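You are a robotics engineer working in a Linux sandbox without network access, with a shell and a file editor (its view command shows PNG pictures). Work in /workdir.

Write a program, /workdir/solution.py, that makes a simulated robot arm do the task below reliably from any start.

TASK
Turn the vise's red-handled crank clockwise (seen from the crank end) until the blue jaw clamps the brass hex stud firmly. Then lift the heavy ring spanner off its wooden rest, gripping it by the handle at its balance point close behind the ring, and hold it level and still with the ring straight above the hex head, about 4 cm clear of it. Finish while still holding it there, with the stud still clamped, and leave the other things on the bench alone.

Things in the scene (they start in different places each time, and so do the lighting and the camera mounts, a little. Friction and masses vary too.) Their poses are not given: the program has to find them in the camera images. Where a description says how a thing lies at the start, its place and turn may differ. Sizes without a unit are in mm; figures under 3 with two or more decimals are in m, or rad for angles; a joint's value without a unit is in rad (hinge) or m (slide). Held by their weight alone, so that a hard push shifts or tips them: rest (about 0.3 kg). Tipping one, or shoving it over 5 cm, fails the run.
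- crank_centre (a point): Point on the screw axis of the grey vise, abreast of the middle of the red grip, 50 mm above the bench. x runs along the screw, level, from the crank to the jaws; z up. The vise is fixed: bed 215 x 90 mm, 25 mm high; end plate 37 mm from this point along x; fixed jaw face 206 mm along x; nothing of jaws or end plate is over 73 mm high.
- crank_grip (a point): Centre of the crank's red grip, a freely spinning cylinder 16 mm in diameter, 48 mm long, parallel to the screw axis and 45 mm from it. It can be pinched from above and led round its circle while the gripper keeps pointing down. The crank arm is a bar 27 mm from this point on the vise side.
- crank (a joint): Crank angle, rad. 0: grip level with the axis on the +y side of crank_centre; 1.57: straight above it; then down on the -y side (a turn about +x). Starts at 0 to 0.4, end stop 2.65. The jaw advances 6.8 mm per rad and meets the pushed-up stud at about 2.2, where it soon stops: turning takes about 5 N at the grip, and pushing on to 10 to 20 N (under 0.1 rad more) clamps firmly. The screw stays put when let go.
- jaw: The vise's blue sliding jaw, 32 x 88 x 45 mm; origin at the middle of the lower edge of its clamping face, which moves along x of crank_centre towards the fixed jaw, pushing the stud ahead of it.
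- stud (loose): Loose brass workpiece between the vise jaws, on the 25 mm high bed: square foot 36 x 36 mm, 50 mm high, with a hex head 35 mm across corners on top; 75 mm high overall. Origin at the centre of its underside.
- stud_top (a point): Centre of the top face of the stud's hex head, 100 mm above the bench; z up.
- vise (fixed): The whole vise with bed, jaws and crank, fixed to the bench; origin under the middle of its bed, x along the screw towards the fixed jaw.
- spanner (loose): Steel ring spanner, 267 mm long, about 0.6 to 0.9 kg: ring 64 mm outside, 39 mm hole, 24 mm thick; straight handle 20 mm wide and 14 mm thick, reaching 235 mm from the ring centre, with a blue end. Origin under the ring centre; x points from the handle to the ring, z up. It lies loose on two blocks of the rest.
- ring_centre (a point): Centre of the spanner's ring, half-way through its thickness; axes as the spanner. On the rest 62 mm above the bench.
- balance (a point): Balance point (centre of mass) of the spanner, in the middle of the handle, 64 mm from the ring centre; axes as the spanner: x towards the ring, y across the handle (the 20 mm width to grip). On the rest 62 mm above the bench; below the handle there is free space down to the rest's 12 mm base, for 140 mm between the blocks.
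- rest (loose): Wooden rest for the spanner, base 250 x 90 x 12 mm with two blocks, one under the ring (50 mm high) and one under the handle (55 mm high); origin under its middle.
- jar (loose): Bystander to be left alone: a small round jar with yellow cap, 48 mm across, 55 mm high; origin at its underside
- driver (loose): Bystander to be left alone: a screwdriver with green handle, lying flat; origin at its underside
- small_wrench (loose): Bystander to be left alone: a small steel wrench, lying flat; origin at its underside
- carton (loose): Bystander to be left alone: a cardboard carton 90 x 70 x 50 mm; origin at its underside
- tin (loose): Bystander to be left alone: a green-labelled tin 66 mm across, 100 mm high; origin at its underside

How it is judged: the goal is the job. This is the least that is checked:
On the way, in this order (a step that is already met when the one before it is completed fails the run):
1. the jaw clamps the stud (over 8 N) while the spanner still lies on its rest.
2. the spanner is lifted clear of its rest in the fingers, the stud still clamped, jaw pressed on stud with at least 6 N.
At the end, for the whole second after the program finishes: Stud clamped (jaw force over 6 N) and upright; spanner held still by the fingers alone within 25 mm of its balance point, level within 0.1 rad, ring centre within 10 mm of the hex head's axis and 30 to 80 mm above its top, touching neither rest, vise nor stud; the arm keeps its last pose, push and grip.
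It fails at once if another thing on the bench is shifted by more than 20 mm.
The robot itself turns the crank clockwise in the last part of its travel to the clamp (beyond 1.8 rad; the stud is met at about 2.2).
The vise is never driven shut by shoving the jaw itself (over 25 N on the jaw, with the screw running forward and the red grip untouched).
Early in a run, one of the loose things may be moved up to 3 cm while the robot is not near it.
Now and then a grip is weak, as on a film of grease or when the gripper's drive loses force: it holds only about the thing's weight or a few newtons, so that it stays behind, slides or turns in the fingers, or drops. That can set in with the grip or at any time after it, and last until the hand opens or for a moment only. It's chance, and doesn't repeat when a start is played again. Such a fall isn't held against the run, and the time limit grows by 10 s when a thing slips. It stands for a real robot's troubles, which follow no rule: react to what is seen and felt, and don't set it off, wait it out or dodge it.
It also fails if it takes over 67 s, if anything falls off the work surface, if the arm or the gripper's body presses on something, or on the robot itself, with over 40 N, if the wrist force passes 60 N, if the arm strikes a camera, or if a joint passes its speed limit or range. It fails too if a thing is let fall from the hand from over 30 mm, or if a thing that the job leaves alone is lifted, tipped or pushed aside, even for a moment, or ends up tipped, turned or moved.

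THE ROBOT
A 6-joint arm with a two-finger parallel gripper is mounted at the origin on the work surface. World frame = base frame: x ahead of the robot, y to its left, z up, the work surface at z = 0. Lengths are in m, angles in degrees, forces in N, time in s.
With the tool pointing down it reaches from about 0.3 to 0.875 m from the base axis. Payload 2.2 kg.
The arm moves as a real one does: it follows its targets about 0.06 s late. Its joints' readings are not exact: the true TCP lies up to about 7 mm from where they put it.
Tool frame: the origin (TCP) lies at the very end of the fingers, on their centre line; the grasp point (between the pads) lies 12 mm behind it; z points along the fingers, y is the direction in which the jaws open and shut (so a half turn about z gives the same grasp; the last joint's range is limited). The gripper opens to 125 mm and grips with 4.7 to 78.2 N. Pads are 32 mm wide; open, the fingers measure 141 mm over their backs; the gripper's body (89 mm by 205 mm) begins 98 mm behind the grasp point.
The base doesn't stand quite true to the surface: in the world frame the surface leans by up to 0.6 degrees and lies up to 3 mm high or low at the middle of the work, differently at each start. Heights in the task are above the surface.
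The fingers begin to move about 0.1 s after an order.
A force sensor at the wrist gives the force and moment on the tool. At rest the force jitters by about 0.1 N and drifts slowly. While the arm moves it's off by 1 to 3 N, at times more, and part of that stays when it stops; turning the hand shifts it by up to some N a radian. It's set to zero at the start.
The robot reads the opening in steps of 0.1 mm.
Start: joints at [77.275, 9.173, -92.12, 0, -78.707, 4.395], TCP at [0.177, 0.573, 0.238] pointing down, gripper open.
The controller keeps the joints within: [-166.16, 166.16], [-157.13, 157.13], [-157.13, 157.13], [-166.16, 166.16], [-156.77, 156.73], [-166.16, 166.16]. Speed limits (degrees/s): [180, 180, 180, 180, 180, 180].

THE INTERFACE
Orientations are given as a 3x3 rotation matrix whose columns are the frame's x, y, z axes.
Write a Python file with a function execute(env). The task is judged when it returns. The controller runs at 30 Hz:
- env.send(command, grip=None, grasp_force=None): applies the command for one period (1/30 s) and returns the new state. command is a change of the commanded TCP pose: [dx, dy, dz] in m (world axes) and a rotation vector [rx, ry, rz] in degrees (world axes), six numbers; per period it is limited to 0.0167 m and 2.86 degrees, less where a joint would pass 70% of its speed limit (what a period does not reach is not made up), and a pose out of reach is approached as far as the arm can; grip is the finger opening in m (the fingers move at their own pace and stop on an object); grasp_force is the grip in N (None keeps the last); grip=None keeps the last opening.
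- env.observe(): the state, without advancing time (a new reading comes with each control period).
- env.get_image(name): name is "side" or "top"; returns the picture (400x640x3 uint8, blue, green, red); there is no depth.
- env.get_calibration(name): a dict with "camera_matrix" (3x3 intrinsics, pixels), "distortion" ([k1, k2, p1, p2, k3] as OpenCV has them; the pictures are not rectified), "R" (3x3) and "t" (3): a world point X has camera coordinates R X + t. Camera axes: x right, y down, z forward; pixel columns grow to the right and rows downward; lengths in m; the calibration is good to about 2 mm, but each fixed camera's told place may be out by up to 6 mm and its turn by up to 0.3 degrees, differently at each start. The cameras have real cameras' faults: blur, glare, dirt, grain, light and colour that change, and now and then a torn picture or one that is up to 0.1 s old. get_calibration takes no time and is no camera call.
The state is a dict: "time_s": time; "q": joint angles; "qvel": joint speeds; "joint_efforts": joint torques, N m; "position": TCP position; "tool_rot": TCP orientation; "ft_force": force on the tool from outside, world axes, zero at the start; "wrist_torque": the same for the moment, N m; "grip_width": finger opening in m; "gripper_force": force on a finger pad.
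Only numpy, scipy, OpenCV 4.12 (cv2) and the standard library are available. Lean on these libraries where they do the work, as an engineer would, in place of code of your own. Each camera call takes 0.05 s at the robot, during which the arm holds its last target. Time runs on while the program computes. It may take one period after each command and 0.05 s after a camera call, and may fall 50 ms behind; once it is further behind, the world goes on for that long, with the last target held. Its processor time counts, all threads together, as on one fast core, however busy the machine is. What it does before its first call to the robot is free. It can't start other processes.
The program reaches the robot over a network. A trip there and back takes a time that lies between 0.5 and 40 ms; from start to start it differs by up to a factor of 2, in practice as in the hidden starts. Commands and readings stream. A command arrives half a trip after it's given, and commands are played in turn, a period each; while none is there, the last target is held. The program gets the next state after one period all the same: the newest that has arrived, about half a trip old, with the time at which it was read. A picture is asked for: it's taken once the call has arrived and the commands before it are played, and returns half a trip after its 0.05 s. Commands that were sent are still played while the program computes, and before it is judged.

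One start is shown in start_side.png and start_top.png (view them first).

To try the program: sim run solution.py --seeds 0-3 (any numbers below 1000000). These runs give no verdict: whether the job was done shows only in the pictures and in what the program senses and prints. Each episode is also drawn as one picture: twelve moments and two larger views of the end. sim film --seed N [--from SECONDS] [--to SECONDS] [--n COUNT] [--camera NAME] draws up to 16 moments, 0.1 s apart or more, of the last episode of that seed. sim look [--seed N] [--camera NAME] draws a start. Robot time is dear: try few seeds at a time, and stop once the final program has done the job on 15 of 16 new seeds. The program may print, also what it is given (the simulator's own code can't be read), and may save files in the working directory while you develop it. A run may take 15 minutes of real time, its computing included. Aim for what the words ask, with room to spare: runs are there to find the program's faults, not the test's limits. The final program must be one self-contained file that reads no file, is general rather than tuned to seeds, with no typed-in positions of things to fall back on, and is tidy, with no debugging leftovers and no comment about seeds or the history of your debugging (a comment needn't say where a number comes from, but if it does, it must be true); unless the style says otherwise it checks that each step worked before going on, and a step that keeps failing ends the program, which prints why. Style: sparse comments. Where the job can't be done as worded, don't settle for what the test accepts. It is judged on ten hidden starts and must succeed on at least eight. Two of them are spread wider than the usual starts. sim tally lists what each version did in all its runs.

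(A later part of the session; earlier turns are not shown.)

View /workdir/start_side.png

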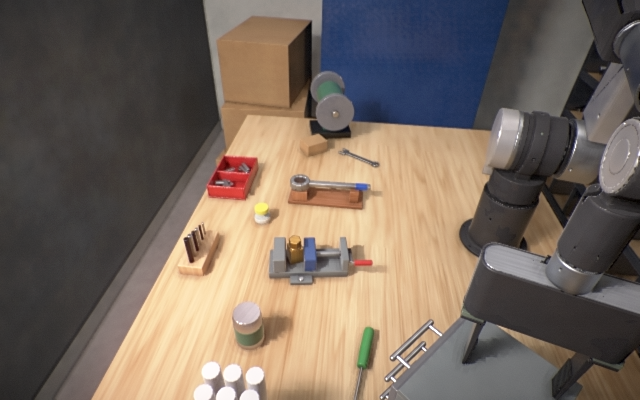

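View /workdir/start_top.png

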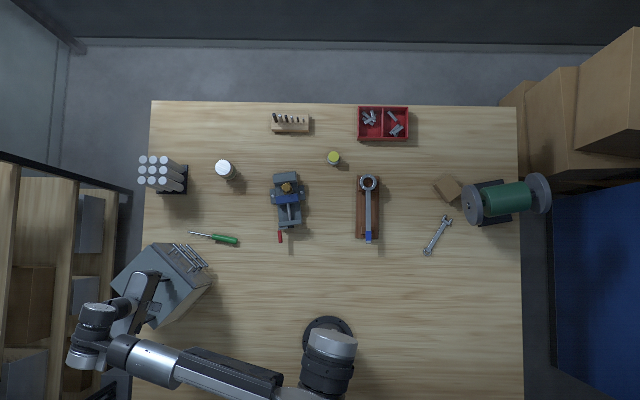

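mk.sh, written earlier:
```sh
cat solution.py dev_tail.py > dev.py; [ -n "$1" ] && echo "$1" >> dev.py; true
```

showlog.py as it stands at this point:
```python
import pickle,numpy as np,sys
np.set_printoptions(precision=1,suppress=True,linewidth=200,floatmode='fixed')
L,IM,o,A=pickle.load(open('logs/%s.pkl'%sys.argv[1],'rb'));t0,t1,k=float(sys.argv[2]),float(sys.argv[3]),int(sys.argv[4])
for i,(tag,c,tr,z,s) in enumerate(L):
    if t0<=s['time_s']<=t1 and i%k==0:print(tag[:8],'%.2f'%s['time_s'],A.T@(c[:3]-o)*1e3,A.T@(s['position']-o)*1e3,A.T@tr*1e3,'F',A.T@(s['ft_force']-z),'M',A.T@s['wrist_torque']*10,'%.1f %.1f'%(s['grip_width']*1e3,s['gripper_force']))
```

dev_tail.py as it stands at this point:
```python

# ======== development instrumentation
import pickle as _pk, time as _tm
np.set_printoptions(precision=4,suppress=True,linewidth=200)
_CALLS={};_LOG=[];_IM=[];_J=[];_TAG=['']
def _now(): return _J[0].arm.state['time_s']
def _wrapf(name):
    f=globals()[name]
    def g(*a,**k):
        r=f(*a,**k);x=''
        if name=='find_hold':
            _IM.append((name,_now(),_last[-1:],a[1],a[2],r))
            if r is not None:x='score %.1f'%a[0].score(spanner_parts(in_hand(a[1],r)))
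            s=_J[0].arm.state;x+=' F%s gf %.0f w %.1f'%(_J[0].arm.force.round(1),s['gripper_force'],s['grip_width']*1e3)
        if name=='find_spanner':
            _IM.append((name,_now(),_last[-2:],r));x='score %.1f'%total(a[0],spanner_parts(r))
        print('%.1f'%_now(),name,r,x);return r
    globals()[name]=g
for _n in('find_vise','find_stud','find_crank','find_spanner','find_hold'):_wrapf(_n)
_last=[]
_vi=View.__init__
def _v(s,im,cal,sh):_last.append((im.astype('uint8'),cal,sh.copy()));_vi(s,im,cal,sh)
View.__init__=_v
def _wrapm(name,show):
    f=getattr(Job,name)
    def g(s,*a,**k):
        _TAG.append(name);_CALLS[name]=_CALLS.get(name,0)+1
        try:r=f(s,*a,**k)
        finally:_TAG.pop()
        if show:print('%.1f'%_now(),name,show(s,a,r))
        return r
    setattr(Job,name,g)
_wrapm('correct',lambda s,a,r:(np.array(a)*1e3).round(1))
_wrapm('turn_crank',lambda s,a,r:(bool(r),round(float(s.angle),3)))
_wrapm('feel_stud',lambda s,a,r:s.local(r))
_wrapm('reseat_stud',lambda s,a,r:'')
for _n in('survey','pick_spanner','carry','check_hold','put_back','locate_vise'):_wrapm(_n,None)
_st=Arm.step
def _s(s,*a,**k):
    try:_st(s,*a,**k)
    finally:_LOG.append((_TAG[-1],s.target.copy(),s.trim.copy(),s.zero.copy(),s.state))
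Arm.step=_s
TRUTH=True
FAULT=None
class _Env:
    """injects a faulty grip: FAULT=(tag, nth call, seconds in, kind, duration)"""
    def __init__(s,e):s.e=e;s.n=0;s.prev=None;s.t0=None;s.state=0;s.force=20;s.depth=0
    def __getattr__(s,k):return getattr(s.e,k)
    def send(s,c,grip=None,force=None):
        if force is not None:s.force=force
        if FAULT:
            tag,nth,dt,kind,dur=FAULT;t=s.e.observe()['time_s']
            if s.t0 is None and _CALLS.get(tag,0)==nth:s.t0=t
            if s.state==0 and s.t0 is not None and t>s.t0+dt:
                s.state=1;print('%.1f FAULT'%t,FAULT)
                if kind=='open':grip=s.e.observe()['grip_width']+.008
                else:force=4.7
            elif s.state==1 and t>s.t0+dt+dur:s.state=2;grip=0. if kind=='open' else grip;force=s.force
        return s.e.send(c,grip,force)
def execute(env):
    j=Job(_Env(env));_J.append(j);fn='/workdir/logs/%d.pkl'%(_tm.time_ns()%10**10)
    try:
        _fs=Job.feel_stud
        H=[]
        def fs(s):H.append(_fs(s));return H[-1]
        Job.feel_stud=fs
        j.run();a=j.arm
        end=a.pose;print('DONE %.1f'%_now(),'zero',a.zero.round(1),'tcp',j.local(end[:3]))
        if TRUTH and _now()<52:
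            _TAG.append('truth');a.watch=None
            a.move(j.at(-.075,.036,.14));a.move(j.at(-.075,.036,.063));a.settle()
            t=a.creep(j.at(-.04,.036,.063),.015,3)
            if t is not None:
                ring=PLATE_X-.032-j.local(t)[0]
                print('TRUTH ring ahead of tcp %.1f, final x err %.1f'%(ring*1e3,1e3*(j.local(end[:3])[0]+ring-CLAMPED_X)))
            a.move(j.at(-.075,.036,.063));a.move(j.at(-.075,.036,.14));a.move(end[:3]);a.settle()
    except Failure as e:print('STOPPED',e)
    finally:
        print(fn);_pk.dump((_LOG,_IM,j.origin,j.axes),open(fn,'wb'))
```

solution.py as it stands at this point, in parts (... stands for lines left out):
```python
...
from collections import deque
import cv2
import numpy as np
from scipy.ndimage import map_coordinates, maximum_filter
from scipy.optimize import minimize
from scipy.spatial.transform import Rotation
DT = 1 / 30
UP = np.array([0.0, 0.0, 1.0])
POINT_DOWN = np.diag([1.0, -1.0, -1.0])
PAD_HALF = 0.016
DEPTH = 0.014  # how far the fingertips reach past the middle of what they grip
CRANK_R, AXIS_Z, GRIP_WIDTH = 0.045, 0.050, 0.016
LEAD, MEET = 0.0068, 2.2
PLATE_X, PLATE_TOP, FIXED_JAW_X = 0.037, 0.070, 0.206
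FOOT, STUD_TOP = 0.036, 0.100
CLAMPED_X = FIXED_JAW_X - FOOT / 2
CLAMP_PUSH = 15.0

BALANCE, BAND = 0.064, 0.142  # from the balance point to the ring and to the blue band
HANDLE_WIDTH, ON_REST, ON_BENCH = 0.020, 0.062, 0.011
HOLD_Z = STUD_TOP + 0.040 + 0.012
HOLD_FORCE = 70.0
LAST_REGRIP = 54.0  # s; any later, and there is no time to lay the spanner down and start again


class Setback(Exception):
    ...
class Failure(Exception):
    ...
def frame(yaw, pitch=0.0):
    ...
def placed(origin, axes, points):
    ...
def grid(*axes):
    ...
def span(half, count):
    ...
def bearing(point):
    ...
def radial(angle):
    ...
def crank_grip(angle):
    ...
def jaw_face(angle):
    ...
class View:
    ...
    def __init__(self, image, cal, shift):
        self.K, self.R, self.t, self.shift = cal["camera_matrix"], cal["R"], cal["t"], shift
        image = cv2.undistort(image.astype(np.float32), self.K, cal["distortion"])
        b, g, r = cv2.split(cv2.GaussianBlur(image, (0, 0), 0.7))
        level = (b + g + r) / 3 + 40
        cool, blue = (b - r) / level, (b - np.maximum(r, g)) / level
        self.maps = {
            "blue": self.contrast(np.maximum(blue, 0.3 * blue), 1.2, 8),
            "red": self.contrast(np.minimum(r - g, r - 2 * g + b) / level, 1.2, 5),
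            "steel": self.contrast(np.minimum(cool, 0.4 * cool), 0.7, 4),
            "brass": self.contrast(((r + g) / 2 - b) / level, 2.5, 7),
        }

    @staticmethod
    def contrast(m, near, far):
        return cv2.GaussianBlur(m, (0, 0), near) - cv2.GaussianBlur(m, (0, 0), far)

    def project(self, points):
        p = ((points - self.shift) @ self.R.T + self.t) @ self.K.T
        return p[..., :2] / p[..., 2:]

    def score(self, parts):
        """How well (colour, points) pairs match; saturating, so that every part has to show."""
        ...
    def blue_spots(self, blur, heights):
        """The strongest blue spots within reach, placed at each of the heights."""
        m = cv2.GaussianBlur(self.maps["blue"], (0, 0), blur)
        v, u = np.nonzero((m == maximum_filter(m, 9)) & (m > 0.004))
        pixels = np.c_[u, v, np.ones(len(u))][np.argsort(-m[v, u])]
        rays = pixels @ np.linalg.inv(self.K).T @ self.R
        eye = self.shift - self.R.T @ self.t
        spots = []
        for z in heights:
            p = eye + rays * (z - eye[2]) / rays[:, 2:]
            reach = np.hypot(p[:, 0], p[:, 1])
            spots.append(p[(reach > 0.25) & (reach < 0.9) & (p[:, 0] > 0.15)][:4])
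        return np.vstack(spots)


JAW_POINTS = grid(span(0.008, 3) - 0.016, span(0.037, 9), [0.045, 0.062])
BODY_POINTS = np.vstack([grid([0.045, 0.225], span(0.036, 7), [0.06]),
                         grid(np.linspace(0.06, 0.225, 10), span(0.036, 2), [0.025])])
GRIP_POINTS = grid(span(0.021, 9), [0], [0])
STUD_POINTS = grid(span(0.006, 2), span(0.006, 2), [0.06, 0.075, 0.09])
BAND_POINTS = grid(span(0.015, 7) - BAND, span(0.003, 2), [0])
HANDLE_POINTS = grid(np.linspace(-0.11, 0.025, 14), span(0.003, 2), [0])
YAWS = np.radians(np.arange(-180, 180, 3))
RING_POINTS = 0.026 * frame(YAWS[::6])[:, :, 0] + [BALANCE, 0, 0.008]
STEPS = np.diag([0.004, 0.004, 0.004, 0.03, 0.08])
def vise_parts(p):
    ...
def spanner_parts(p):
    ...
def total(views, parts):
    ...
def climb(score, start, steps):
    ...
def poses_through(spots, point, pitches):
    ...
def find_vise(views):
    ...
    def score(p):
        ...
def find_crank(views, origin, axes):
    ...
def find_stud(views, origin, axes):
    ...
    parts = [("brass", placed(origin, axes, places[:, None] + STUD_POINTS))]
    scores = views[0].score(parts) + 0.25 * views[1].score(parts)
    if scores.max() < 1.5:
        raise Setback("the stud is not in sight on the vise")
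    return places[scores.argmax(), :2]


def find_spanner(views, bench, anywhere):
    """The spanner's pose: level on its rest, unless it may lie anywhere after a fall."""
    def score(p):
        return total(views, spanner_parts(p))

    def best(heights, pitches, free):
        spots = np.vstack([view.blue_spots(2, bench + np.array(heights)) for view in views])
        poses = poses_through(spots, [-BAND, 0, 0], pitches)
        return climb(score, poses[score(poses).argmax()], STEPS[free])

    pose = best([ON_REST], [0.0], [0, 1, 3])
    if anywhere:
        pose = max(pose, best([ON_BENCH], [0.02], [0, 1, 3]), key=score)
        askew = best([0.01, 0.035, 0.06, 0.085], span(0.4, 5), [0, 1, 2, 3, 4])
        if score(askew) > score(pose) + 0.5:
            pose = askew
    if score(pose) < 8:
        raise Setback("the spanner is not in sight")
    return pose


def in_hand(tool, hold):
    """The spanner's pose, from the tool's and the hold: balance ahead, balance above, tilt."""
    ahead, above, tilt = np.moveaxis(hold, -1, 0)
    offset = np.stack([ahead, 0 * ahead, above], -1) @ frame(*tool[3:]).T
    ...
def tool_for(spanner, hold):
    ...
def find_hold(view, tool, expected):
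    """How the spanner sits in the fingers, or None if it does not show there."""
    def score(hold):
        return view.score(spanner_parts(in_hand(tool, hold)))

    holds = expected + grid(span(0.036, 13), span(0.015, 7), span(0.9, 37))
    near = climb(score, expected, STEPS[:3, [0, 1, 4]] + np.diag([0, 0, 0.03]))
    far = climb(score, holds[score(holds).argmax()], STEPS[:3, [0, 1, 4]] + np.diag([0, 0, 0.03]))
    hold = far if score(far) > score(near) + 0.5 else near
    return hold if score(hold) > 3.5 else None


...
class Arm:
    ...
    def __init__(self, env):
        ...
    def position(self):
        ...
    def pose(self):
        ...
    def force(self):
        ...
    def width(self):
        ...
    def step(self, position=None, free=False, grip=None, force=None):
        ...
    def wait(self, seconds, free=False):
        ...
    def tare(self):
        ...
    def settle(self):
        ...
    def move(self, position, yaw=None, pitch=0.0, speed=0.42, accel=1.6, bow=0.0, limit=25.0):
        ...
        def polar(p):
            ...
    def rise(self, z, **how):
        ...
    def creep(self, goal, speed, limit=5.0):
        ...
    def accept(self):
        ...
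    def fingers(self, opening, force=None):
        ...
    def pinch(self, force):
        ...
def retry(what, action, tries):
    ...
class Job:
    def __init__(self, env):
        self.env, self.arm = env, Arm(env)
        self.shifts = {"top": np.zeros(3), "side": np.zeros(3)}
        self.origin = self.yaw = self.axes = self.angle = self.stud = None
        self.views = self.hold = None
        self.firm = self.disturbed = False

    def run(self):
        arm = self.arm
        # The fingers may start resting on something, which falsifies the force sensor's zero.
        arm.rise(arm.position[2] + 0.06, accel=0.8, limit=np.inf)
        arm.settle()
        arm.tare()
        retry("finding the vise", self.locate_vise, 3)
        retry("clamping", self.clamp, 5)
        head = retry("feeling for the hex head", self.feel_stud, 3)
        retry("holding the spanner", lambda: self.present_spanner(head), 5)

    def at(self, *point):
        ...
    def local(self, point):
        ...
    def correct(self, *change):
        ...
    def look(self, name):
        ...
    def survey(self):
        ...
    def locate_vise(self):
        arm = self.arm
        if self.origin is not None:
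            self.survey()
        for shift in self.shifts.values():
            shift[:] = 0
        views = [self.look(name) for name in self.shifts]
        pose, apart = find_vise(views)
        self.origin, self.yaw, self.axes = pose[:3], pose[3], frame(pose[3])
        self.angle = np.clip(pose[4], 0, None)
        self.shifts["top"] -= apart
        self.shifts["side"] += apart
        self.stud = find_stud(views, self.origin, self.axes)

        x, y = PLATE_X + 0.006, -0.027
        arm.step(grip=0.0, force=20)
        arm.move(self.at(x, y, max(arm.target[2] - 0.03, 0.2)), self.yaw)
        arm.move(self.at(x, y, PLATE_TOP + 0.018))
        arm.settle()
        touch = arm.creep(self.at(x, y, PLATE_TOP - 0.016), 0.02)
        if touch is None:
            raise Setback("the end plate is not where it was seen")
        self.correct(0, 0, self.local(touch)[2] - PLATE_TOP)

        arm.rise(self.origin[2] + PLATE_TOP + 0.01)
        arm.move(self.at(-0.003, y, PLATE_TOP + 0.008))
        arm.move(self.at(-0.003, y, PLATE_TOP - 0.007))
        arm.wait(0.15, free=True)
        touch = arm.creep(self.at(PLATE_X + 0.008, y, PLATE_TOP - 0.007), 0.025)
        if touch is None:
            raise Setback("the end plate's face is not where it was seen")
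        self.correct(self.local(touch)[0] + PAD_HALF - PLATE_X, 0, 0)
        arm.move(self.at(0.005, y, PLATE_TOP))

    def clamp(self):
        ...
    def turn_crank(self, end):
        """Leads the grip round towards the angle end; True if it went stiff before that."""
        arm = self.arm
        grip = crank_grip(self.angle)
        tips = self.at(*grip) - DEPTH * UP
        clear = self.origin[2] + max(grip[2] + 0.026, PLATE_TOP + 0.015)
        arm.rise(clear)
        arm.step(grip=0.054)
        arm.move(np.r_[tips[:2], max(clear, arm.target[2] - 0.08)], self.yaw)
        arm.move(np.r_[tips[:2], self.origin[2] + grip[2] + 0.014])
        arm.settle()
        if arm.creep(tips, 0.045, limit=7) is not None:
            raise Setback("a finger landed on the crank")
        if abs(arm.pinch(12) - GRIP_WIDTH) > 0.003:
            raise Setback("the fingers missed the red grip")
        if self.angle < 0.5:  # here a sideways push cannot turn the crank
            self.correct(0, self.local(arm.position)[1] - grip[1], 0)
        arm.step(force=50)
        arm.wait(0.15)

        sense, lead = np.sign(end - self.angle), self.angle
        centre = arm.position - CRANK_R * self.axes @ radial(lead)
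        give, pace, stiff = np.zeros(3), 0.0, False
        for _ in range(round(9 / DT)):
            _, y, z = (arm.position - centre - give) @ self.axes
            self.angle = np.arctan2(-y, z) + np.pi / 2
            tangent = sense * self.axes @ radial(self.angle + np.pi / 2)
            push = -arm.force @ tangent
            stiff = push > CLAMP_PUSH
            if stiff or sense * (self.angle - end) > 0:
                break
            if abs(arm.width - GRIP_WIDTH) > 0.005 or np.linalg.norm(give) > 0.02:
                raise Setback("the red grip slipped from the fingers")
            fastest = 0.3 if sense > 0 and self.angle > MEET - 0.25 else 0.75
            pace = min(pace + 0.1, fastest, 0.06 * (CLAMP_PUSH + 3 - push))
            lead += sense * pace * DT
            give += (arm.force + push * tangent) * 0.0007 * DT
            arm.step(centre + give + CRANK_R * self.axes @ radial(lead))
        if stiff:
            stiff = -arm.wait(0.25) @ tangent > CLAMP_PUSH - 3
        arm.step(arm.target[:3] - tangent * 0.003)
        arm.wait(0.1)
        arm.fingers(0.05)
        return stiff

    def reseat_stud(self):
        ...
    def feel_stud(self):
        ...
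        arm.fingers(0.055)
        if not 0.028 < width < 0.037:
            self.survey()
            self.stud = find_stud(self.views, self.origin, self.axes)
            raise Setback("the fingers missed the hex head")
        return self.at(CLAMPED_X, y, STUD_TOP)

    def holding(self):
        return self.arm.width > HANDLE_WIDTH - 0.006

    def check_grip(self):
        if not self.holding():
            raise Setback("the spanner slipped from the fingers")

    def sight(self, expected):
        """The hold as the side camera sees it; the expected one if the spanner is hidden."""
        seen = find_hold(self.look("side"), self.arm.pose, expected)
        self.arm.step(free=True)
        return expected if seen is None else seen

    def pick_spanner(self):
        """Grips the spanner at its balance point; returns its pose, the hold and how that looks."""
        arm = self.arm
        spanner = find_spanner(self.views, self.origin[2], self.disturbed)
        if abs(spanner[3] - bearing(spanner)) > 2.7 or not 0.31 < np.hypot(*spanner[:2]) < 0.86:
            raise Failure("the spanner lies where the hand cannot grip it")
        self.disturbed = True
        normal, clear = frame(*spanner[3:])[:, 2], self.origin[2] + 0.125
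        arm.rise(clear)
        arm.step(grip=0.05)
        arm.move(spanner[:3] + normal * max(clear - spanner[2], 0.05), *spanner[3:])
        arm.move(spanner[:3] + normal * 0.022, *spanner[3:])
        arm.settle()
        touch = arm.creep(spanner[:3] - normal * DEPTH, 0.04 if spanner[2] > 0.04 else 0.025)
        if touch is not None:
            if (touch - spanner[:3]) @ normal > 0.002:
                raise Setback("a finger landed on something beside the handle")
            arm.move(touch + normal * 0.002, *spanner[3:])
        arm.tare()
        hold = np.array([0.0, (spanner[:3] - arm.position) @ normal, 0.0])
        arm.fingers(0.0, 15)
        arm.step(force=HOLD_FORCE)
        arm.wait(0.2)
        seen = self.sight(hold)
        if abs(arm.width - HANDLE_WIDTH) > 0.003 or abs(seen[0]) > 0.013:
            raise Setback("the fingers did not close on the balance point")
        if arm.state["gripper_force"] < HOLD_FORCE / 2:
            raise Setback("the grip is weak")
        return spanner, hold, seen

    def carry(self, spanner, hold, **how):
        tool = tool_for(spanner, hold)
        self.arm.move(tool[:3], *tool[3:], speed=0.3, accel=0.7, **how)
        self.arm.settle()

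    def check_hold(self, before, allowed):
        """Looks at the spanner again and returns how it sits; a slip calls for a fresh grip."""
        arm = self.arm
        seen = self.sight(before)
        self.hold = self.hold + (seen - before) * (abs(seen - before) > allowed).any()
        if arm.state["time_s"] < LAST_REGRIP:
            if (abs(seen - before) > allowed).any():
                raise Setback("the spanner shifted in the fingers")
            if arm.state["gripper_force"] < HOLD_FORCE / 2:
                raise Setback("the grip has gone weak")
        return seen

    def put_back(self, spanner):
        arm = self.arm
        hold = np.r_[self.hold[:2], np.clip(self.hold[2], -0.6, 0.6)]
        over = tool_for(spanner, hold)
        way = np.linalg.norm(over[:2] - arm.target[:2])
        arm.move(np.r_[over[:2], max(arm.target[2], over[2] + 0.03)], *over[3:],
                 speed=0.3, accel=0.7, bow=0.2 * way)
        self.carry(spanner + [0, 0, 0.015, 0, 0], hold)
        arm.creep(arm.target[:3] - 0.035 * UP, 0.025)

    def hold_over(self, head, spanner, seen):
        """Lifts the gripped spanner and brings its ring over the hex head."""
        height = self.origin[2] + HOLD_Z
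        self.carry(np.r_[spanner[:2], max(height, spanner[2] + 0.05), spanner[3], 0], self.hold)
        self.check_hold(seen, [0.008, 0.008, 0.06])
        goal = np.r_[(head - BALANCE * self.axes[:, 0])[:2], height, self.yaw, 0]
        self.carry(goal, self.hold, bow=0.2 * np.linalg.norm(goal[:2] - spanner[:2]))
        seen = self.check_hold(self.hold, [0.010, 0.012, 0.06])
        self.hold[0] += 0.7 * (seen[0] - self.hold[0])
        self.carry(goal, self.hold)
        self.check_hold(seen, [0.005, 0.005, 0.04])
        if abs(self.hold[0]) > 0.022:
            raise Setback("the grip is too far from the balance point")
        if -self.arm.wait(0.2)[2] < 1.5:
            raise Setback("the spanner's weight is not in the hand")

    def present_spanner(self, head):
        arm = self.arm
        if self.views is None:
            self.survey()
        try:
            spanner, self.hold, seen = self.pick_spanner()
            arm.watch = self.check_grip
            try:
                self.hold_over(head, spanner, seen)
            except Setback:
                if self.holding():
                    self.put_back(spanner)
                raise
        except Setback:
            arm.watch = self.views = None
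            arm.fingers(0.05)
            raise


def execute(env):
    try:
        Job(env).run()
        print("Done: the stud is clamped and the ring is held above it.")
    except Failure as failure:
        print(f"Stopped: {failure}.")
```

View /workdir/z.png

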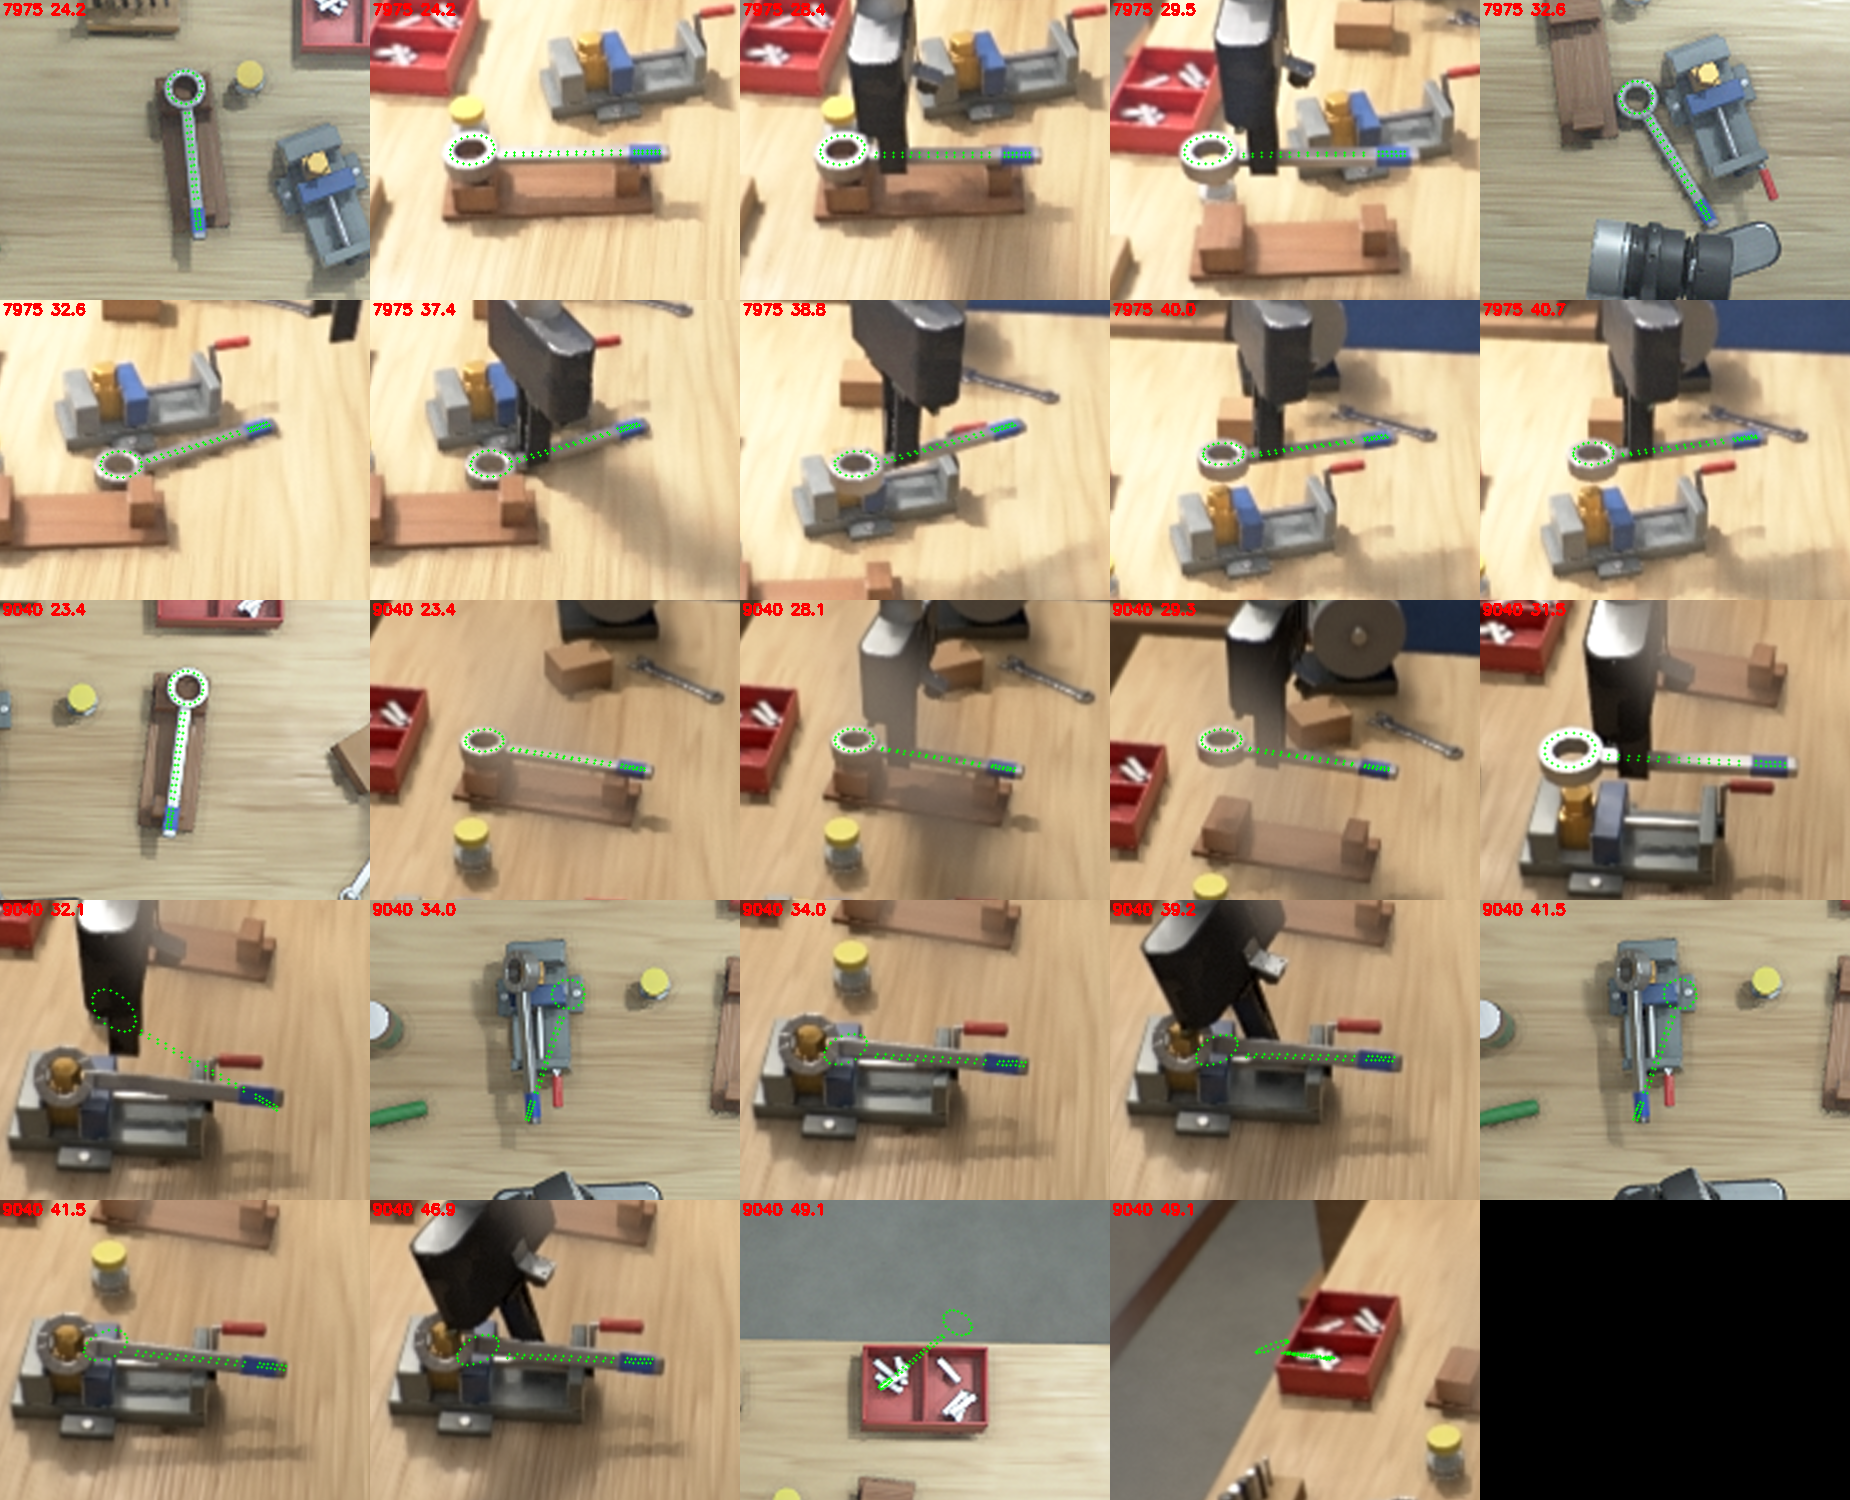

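```bash
cd /workdir; python3 - <<'E'
s=open('solution.py').read()
def rep(a,b):
    global s
    assert s.count(a)==1,a
    s=s.replace(a,b)
rep('''        b, g, r = cv2.split(cv2.GaussianBlur(image, (0, 0), 0.7))
''','''        self.image = cv2.GaussianBlur(image, (0, 0), 0.7)
        b, g, r = cv2.split(self.image)
''')
rep('''    def project(self, points):''','''    def discount(self, earlier, corners):
        """Steel does not show against a grey thing: there, go by what has changed since earlier."""
        ratio = np.log((self.image + 20) / (earlier.image + 20))
        ratio -= np.median(ratio[::4, ::4], (0, 1))
        change = 0.35 * np.tanh(np.linalg.norm(ratio, axis=2) / 0.4)
        inside = np.zeros(change.shape, np.uint8)
        cv2.fillConvexPoly(inside, cv2.convexHull(self.project(corners).astype(np.int32)), 1)
        self.maps["steel"] = np.where(inside, self.contrast(change, 1.0, 5), self.maps["steel"])

    def project(self, points):''')
rep("GRIP_POINTS = grid(","VISE_CORNERS = grid([0.02, 0.26], span(0.075, 2), [0, 0.08])\nGRIP_POINTS = grid(")
open('solution.py','w').write(s)
E
cat > t5.py <<'E'
import pickle,sys,time
from solution import *
np.set_printoptions(precision=3,suppress=True)
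T=[]
for f in sys.argv[1:]:
  L,IM,o,A=pickle.load(open('logs/%s.pkl'%f,'rb'))
  E=[e for e in IM if e[0]=='find_spanner'];ref=[View(*x) for x in E[0][2]]
  for e in E[1:]:
    V=[View(*x) for x in e[2]]
    for v,r in zip(V,ref):v.discount(r,placed(o,A,VISE_CORNERS))
    t=time.time();pose=find_spanner(V,o[2],True);print(f,pose,[[v.score([p]).round(1).item() for p in spanner_parts(pose)] for v in V],time.time()-t)
    for v in V:
     for im in(v.image.clip(0,255).astype('uint8'),cv2.cvtColor(np.clip(100+v.maps['steel']*900,0,255).astype('uint8'),8)):
      u=cv2.resize(im,None,fx=3,fy=3,interpolation=cv2.INTER_CUBIC)
      P=np.vstack([v.project(p[1]) for p in spanner_parts(pose)])*3+1
      for p in P:cv2.circle(u,tuple(p.round().astype(int)),1,(0,255,0),-1)
      T.append(cv2.getRectSubPix(u,(420,300),tuple((P.max(0)+P.min(0))/2)))
cv2.imwrite('z.png',np.vstack([np.hstack(T[i:i+4]) for i in range(0,len(T),4)]))
E
python3 t5.py 8335079040 8515867975 772448798
```

View /workdir/z.png

```text
8335079040 [0.602 0.217 0.081 0.115 0.114] [[3.700000047683716, 2.299999952316284, 1.7999999523162842], [3.5999999046325684, 2.0999999046325684, 1.600000023841858]] 0.26334500312805176
8335079040 [0.601 0.219 0.08  0.097 0.111] [[3.799999952316284, 2.200000047683716, 1.7999999523162842], [3.5999999046325684, 2.0999999046325684, 1.600000023841858]] 0.2651827335357666
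8335079040 [0.601 0.22  0.079 0.083 0.111] [[3.799999952316284, 2.200000047683716, 1.7999999523162842], [3.5999999046325684, 2.200000047683716, 1.7000000476837158]] 0.23027348518371582
8515867975 [ 0.517 -0.048  0.011  0.557  0.02 ] [[3.5, 1.899999976158142, 1.899999976158142], [3.5999999046325684, 2.0, 2.299999952316284]] 0.24776935577392578
772448798 [0.634 0.155 0.062 0.237 0.   ] [[3.799999952316284, 2.9000000953674316, 2.9000000953674316], [2.700000047683716, 2.5, 1.899999976158142]] 0.24499988555908203
```

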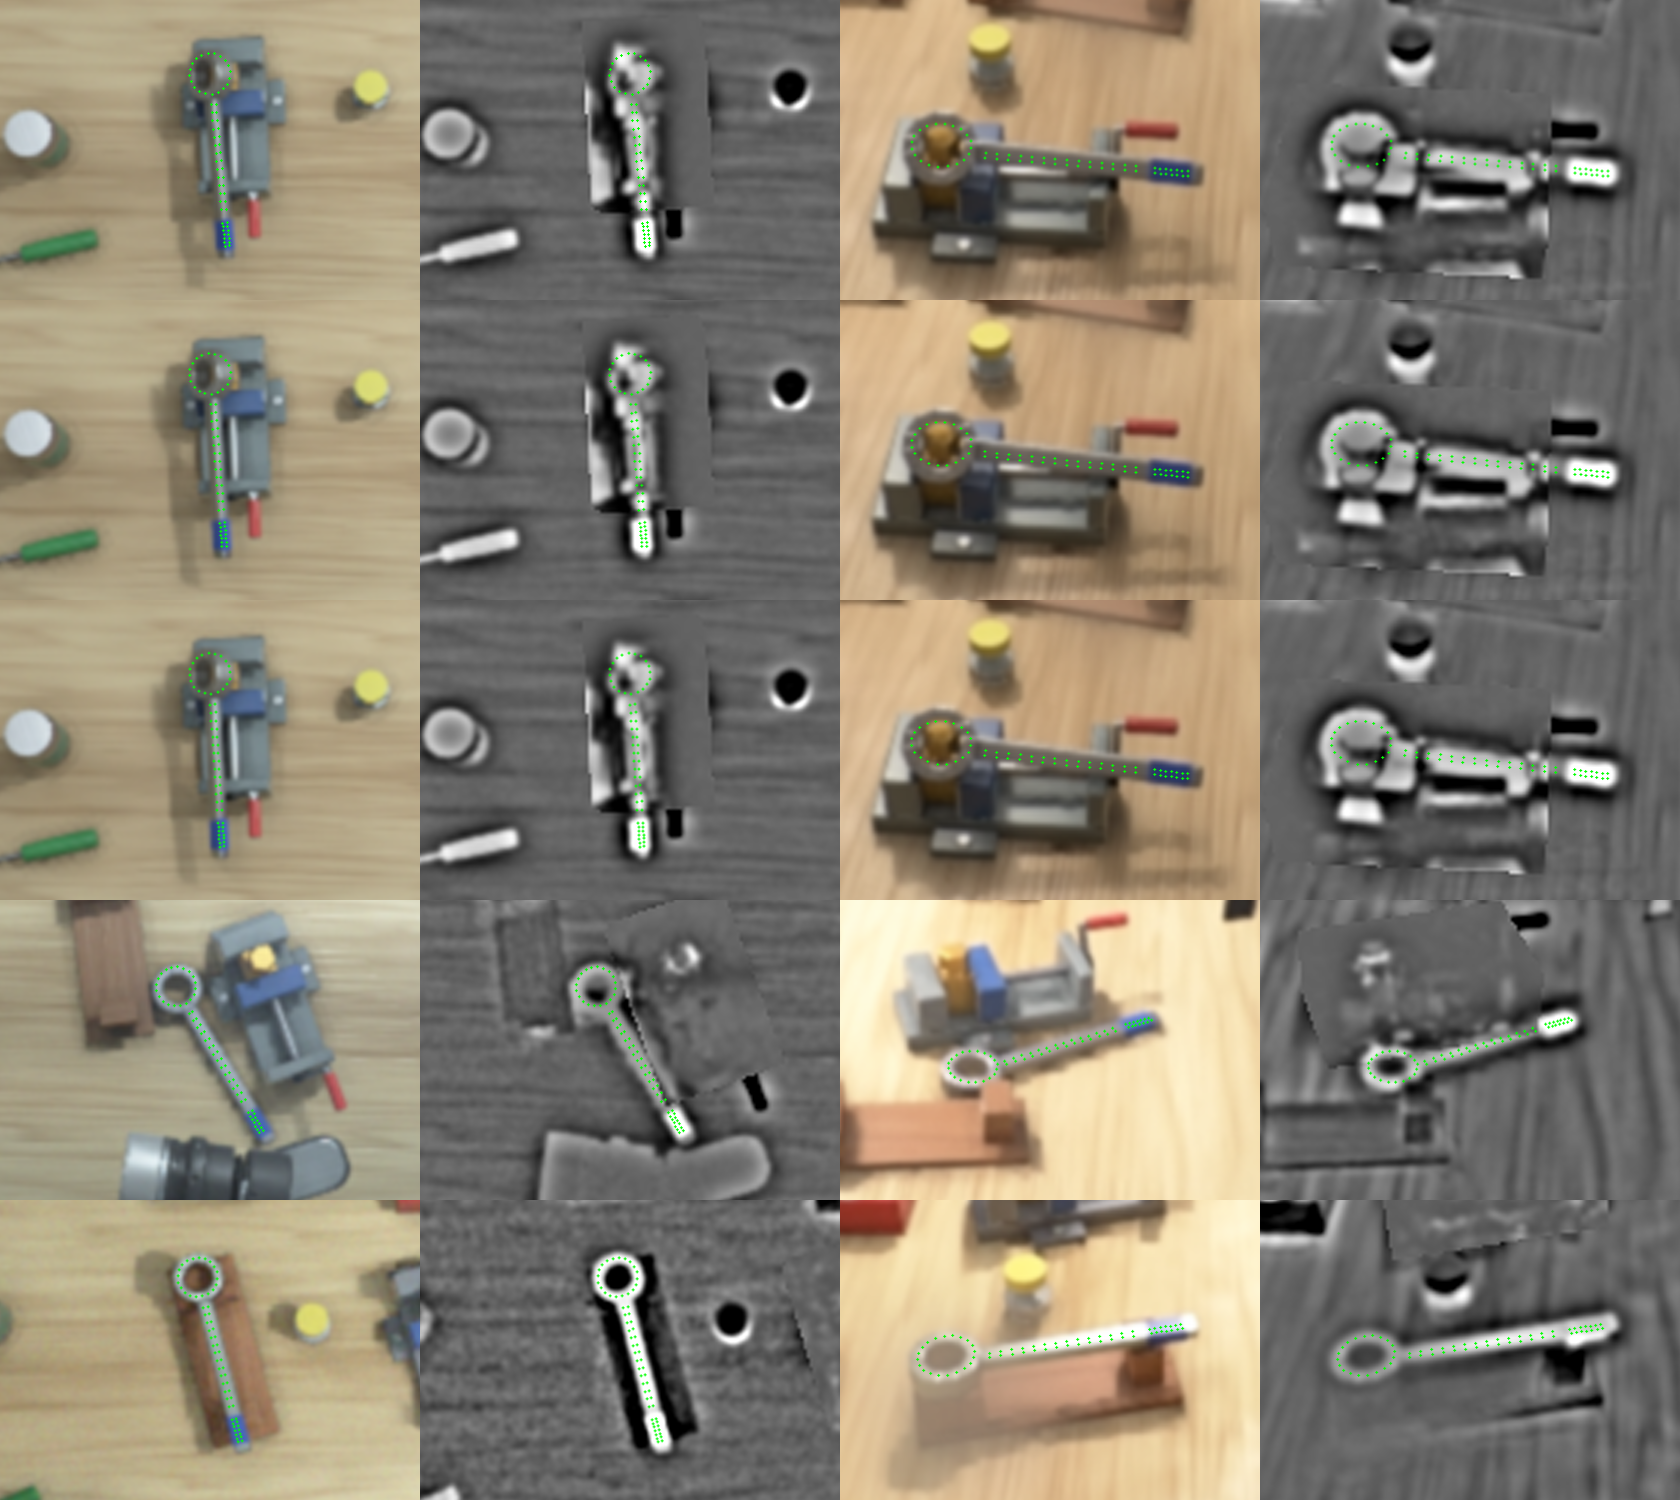

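```bash
cd /workdir; python3 - <<'E'
s=open('solution.py').read()
def rep(a,b,n=1):
    global s
    assert s.count(a)==n,a
    s=s.replace(a,b)
rep("(arm.position - centre - give) @ self.axes","(arm.position - centre) @ self.axes")
rep("arm.step(grip=0.054)","arm.step(grip=0.064)")
rep("arm.pinch(12)","arm.pinch(9)")
rep("PLATE_TOP - 0.007","PLATE_TOP - 0.0055",2)
rep("PLATE_X + 0.006, -0.027","PLATE_X + 0.006, -0.026")
rep("HANDLE_WIDTH, ON_REST, ON_BENCH = 0.020, 0.062, 0.011","HANDLE_WIDTH, ON_REST, ON_BENCH, BENCH_PITCH = 0.020, 0.062, 0.011, 0.02")
rep('''    """The spanner's pose: level on its rest, unless it may lie anywhere after a fall."""''','''    """The spanner's pose and how it lies: on its rest, or after a fall on the bench or askew."""''')
rep('''    pose = best([ON_REST], [0.0], [0, 1, 3])
    if anywhere:
        pose = max(pose, best([ON_BENCH], [0.02], [0, 1, 3]), key=score)
        askew = best([0.01, 0.035, 0.06, 0.085], span(0.4, 5), [0, 1, 2, 3, 4])
        if score(askew) > score(pose) + 0.5:
            pose = askew
    if score(pose) < 8:
        raise Setback("the spanner is not in sight")
    return pose
''','''    poses = {"rest": best([ON_REST], [0.0], [0, 1, 3])}
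    if anywhere:
        poses["bench"] = best([ON_BENCH], [BENCH_PITCH], [0, 1, 3])
        poses["askew"] = best([0.01, 0.035, 0.06, 0.085], span(0.4, 5), [0, 1, 2, 3, 4])
    lie = max(poses, key=lambda name: score(poses[name]) - 0.5 * (name == "askew"))
    if score(poses[lie]) < 8:
        raise Setback("the spanner is not in sight")
    return poses[lie], lie
''')
rep('''    near = climb(score, expected, STEPS[:3, [0, 1, 4]] + np.diag([0, 0, 0.03]))
    far = climb(score, holds[score(holds).argmax()], STEPS[:3, [0, 1, 4]] + np.diag([0, 0, 0.03]))
''','''    steps = np.diag([0.004, 0.004, 0.03])
    near, far = climb(score, expected, steps), climb(score, holds[score(holds).argmax()], steps)
''')
rep('''        self.views = self.hold = None
        self.firm = self.disturbed = False
''','''        self.views = self.earlier_views = self.home = self.hold = None
        self.firm = False
''')
rep('''3)
        retry("holding''','''3)
        self.earlier_views = self.views
        retry("holding''')
a=s.index("    def holding(self):");b=s.index("def execute(env)")
s=s[:a]+'''    def holding(self):
        return self.arm.width > 0.012

    def check_grip(self):
        if not self.holding():
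            raise Setback("the spanner slipped from the fingers")

    def sight(self, expected):
        """The hold as the side camera sees it; the expected one if the spanner is hidden."""
        seen = find_hold(self.look("side"), self.arm.pose, expected)
        self.arm.step(free=True)
        return expected.copy() if seen is None else seen

    def locate_spanner(self):
        again = self.views is None
        if again:
            self.survey()
            for view, earlier in zip(self.views, self.earlier_views):
                view.discount(earlier, placed(self.origin, self.axes, VISE_CORNERS))
        spanner, lie = find_spanner(self.views, self.origin[2], again)
        if abs(spanner[3] - bearing(spanner)) > 2.7 or not 0.31 < np.hypot(*spanner[:2]) < 0.86:
            raise Setback("the spanner lies where the hand cannot grip it")
        if lie == "rest" or self.home is None:
            self.home = spanner
        return spanner, lie

    def pick_spanner(self, spanner, lie):
        """Grips the handle at the balance point; returns how the hold looks before the lift."""
        arm = self.arm
        normal, clear = frame(*spanner[3:])[:, 2], self.origin[2] + 0.125
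        arm.rise(clear)
        arm.step(grip=0.046)
        arm.move(spanner[:3] + normal * max(clear - spanner[2], 0.05), *spanner[3:])
        arm.move(spanner[:3] + normal * 0.022, *spanner[3:])
        arm.settle()
        touch = arm.creep(spanner[:3] - normal * DEPTH, 0.04 if lie == "rest" else 0.025)
        if touch is not None:
            if (touch - spanner[:3]) @ normal > 0.002:
                raise Setback("a finger landed on something beside the handle")
            arm.move(touch + normal * 0.002, *spanner[3:])
            arm.settle()
        arm.tare()
        self.hold = np.array([0.0, (spanner[:3] - arm.position) @ normal, 0.0])
        arm.fingers(0.0, 15)
        arm.step(force=HOLD_FORCE)
        arm.wait(0.2)
        seen = self.hold.copy() if lie == "askew" else self.sight(self.hold)
        if not self.holding() or arm.width > 0.027 or abs(seen[0]) > 0.013:
            raise Setback("the fingers did not close on the balance point")
        if arm.state["gripper_force"] < HOLD_FORCE / 2:
            raise Setback("the grip is weak")
        if lie == "askew":
            arm.creep(arm.target[:3] + 0.025 * UP, 0.04, limit=20)
        return seen

    def carry(self, spanner, hold):
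        """Takes the spanner to a pose, swinging inwards over the free part of the bench."""
        tool = tool_for(spanner, hold)
        bow = 0.2 * np.linalg.norm(tool[:2] - self.arm.target[:2])
        self.arm.move(tool[:3], *tool[3:], speed=0.3, accel=0.7, bow=bow)
        self.arm.settle()

    def check_hold(self, before, allowed):
        """Looks at the spanner again; returns how it sits and whether it has stayed as before.

        A slip calls for a fresh grip while there is time; later the hand makes up for it.
        """
        arm = self.arm
        seen = self.sight(before)
        stayed = (abs(seen - before) <= allowed).all()
        if not stayed:
            self.hold = np.clip(self.hold + seen - before, [-0.04, -0.005, -0.6], [0.04, 0.03, 0.6])
        if not -0.002 < arm.width - HANDLE_WIDTH < 0.0006:
            raise Setback("the handle is not flat between the pads")
        if arm.state["time_s"] < LAST_REGRIP:
            if not stayed:
                raise Setback("the spanner shifted in the fingers")
            if arm.state["gripper_force"] < HOLD_FORCE / 2:
                raise Setback("the grip has gone weak")
        return seen, stayed

    def put_back(self):
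        self.arm.rise(self.origin[2] + HOLD_Z - DEPTH, accel=0.7)
        self.carry(np.r_[self.home[:2], self.origin[2] + HOLD_Z, self.home[3:]], self.hold)
        self.carry(self.home + [0, 0, 0.025, 0, 0], self.hold)
        self.arm.creep(self.arm.target[:3] - 0.045 * UP, 0.03)

    def hold_over(self, head, spanner, seen):
        """Lifts the gripped spanner and brings its ring over the hex head."""
        height = self.origin[2] + HOLD_Z
        self.carry(np.r_[spanner[:2], max(height, spanner[2] + 0.05), spanner[3], 0], self.hold)
        self.check_hold(seen, [0.008, 0.008, 0.06])
        goal = np.r_[(head - BALANCE * self.axes[:, 0])[:2], height, self.yaw, 0]
        self.carry(goal, self.hold)
        seen, _ = self.check_hold(self.hold, [0.010, 0.012, 0.06])
        self.hold[0] += 0.7 * (seen[0] - self.hold[0])
        for _ in range(4):
            self.carry(goal, self.hold)
            seen, stayed = self.check_hold(seen, [0.005, 0.005, 0.04])
            if stayed:
                break
        if not stayed or abs(self.hold[0]) > 0.02:
            raise Setback("the spanner does not stay at its balance point")
        if -self.arm.wait(0.1)[2] < 1.5:
            raise Setback("the spanner's weight is not in the hand")

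    def present_spanner(self, head):
        arm = self.arm
        try:
            spanner, lie = self.locate_spanner()
            seen = self.pick_spanner(spanner, lie)
            arm.watch = self.check_grip
            try:
                self.hold_over(head, spanner, seen)
            except Setback:
                if self.holding():
                    self.put_back()
                raise
        except Setback:
            arm.watch = self.views = None
            arm.fingers(0.046)
            raise


'''+s[b:]
open('solution.py','w').write(s)
d=open('dev_tail.py').read()
d=d.replace("_last[-2:],r));x='score %.1f'%total(a[0],spanner_parts(r))","_last[-2:],r[0]));x='score %.1f'%total(a[0],spanner_parts(r[0]))")
d=d.replace("if force is not None:s.force=force","if force is not None:s.force=force\n        if s.state==1 and grip is not None:s.state=2;force=s.force")
open('dev_tail.py','w').write(d)
E
sh mk.sh "FAULT=('carry',3,0.0,'open',.3)"; sim run dev.py --seeds 15;  sim run dev.py --seeds 19
sh mk.sh "FAULT=('turn_crank',1,4.5,'open',.4)"; sim run dev.py --seeds 18
sh mk.sh "FAULT=('carry',1,0.0,'weak',30)"; sim run dev.py --seeds 20
```

```text
seed 15: ran (58.08 s, 0.87 s of it while the program computed)
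  peaks (forces smoothed over 0.04 s; joint_speed as a share of its limit): {'wrist_N': 22.73, 'joint_speed': 0.37}
  printed:
    1.0 find_vise (array([ 0.4816,  0.1964, -0.    ,  0.0783,  0.0545]), array([0.0021, 0.0001, 0.    ])) 
    1.0 find_stud [0.1825 0.0045] 
    6.4 correct [ 0.   0.  -5.2]
    8.7 correct [-1.9  0.   0. ]
    12.4 correct [ 0.  -3.6  0. ]
    17.3 turn_crank (True, 2.245)
    18.8 find_crank 2.22 
    18.8 find_stud [0.187 0.003] 
    23.6 feel_stud [0.188  0.0051 0.1   ]
    23.6 find_spanner (array([ 0.6107, -0.1352,  0.0568, -0.1174,  0.    ]), 'rest') score 16.2
    28.2 find_hold [0.0008 0.0145 0.0081] score 7.1 F[-0.2  0.7 -3.4] gf 70 w 19.7
    29.4 find_hold [0.0007 0.0139 0.0026] score 7.5 F[-0.3 -0.1 -7.2] gf 70 w 19.7
    31.6 find_hold [0.0029 0.0153 0.0098] score 8.0 F[-0.   0.3 -7.3] gf 70 w 19.7
    31.9 FAULT ('carry', 3, 0.0, 'open', 0.3)
    32.2 find_hold [-0.034   0.0051  0.6585] score 4.7 F[-0.  -0.5 -0.1] gf 0 w 27.7
    holding the spanner: the spanner slipped from the fingers
    34.1 find_spanner (array([0.6014, 0.2168, 0.0804, 0.1061, 0.1146]), 'askew') score 15.2
    41.5 find_hold [0.0023 0.021  0.0183] score 6.6 F[-0.2  0.2 -7.3] gf 68 w 21.4
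    holding the spanner: the handle is not flat between the pads
    47.6 find_spanner (array([ 0.6098, -0.1457,  0.0568, -0.1189,  0.    ]), 'rest') score 16.1
    52.5 find_hold [0.0007 0.0144 0.005 ] score 7.1 F[-0.3  0.8 -2.9] gf 70 w 19.7
    53.6 find_hold [0.0003 0.0138 0.0039] score 7.6 F[-0.2  0.1 -7. ] gf 70 w 19.7
    55.9 find_hold [0.0032 0.0156 0.0115] score 8.0 F[-0.   0.3 -7.4] gf 70 w 19.7
    56.5 find_hold [0.0029 0.0143 0.007 ] score 8.0 F[ 0.4 -0.3 -7.3] gf 70 w 19.7
    DONE 56.8 zero [ -2.4  -2.  -13.3] tcp [0.1214 0.0055 0.1371]
    /workdir/logs/3755515190.pkl
seed 15 drawn, picture: /workdir/pics/film_31_15.png
1 run
seed 19: ran (48.65 s, 0.47 s of it while the program computed)
  peaks (forces smoothed over 0.04 s; joint_speed as a share of its limit): {'wrist_N': 23.15, 'joint_speed': 0.38}
  printed:
    1.3 find_vise (array([ 0.4396, -0.2431, -0.    , -0.1048,  0.0976]), array([-0.0014,  0.0051,  0.    ])) 
    1.3 find_stud [0.181 0.012] 
    8.4 correct [ 0.   0.  -5.6]
    10.4 correct [-9.7  0.   0. ]
    13.6 correct [0.  0.9 0. ]
    18.2 turn_crank (True, 2.269)
    19.6 find_crank 2.2 
    19.6 find_stud [0.187 0.012] 
    23.7 feel_stud [0.188  0.0118 0.1   ]
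    23.7 find_spanner (array([0.634 , 0.1503, 0.0564, 0.0194, 0.    ]), 'rest') score 16.8
    28.2 find_hold [0.0009 0.0154 0.0164] score 7.2 F[-0.2 -0.  -0.2] gf 70 w 19.7
    29.6 find_hold [0.0006 0.0107 0.0135] score 7.2 F[-0.3  0.1 -7.5] gf 70 w 19.7
    32.2 find_hold [-0.0016  0.0113  0.0074] score 7.6 F[ 0.2  0.1 -7.3] gf 70 w 19.7
    32.5 FAULT ('carry', 3, 0.0, 'open', 0.3)
    holding the spanner: the spanner slipped from the fingers
    34.4 find_spanner (array([ 0.5529, -0.2425,  0.0802, -0.1234,  0.0986]), 'askew') score 16.1
    41.0 find_hold [-0.0008  0.0112 -0.019 ] score 7.5 F[-0.2  0.1 -7.7] gf 70 w 19.7
    41.6 find_hold [-0.0003  0.0119 -0.0174] score 7.5 F[ 0.1 -0.  -7.3] gf 70 w 19.7
    42.1 find_hold [-0.0011  0.0119 -0.0161] score 7.5 F[ 0.1  0.  -7.6] gf 70 w 19.7
    DONE 42.4 zero [  3.3  -4.2 -11.5] tcp [0.1242 0.0119 0.1378]
    TRUTH ring ahead of tcp 65.9, final x err 2.2
    /workdir/logs/3301208719.pkl
seed 19 drawn, picture: /workdir/pics/film_32_19.png
1 run
seed 18: ran (44.51 s, 0.12 s of it while the program computed)
  peaks (forces smoothed over 0.04 s; joint_speed as a share of its limit): {'wrist_N': 31.72, 'joint_speed': 0.36}
  printed:
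    1.3 find_vise (array([ 0.4212, -0.1865,  0.    , -0.1351,  0.1764]), array([0.0006, 0.    , 0.    ])) 
    1.3 find_stud [0.1765 0.    ] 
    7.9 correct [ 0.   0.  -2.7]
    10.1 correct [-2.6  0.   0. ]
    13.5 correct [ 0.  -1.9  0. ]
    14.9 FAULT ('turn_crank', 1, 4.5, 'open', 0.4)
    16.5 find_crank 0.96 
    clamping: the red grip slipped from the fingers
    23.2 turn_crank (True, 2.204)
    24.6 find_crank 2.2 
    24.6 find_stud [0.187 0.   ] 
    29.3 feel_stud [ 0.188  -0.0008  0.1   ]
    29.3 find_spanner (array([0.5284, 0.1006, 0.0593, 0.0706, 0.    ]), 'rest') score 17.5
    33.7 find_hold [0.0007 0.0135 0.0112] score 7.9 F[0.  0.2 0.8] gf 70 w 19.7
    35.1 find_hold [-0.0005  0.0152  0.0067] score 7.8 F[ 0.1 -0.1 -6.8] gf 70 w 19.7
    37.1 find_hold [-0.0015  0.0137  0.0076] score 7.5 F[-0.3 -0.6 -6.8] gf 70 w 19.7
    37.7 find_hold [-0.0021  0.0138  0.0061] score 7.6 F[ 0.  -0.3 -6.9] gf 70 w 19.7
    DONE 38.0 zero [  6.2  -2.8 -20.8] tcp [ 0.1245 -0.0007  0.1378]
    TRUTH ring ahead of tcp 63.3, final x err -0.2
    /workdir/logs/2734340389.pkl
seed 18 drawn, picture: /workdir/pics/film_33_18.png
1 run
seed 20: ran (53.38 s, 0.48 s of it while the program computed)
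  peaks (forces smoothed over 0.04 s; joint_speed as a share of its limit): {'wrist_N': 20.04, 'joint_speed': 0.39}
  printed:
    1.0 find_vise (array([ 0.4675, -0.3215,  0.    ,  0.1519, -0.0614]), array([-0.0033,  0.0019,  0.    ])) 
    1.0 find_stud [0.1795 0.009 ] 
    8.4 correct [ 0.   0.  -1.1]
    10.8 correct [-0.9  0.   0. ]
    15.6 correct [ 0.  15.8  0. ]
    20.4 turn_crank (True, 2.244)
    22.0 find_crank 2.2 
    22.0 find_stud [0.1885 0.009 ] 
    26.3 feel_stud [0.188  0.0079 0.1   ]
    26.3 find_spanner (array([0.6358, 0.0908, 0.0609, 0.3755, 0.    ]), 'rest') score 17.1
    31.0 find_hold [0.0004 0.0092 0.0101] score 8.6 F[-1.  -0.  -3.7] gf 70 w 19.7
    31.3 FAULT ('carry', 1, 0.0, 'weak', 30)
    32.3 find_hold [0.0005 0.0103 0.0083] score 8.4 F[-0.2 -0.1 -8.3] gf 5 w 20.0
    holding the spanner: the grip has gone weak
    37.0 find_spanner (array([0.6356, 0.0954, 0.0609, 0.3666, 0.    ]), 'rest') score 17.7
    41.9 find_hold [0.0004 0.0094 0.0134] score 8.6 F[-0.5 -0.1 -3. ] gf 70 w 19.7
    43.1 find_hold [0.0015 0.0102 0.0076] score 8.4 F[-0.2 -0.1 -7.9] gf 70 w 19.7
    45.5 find_hold [-0.0038  0.0138 -0.001 ] score 7.9 F[ 0.3 -0.5 -8.2] gf 70 w 19.7
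    46.1 find_hold [-0.0035  0.0138 -0.0003] score 7.9 F[ 0.4 -0.2 -8.2] gf 70 w 19.7
    DONE 46.4 zero [ 1.  -0.9 -3.1] tcp [0.127  0.0077 0.1373]
    TRUTH ring ahead of tcp 62.2, final x err 1.2
    /workdir/logs/7094160699.pkl
seed 20 drawn, picture: /workdir/pics/film_34_20.png
1 run
```

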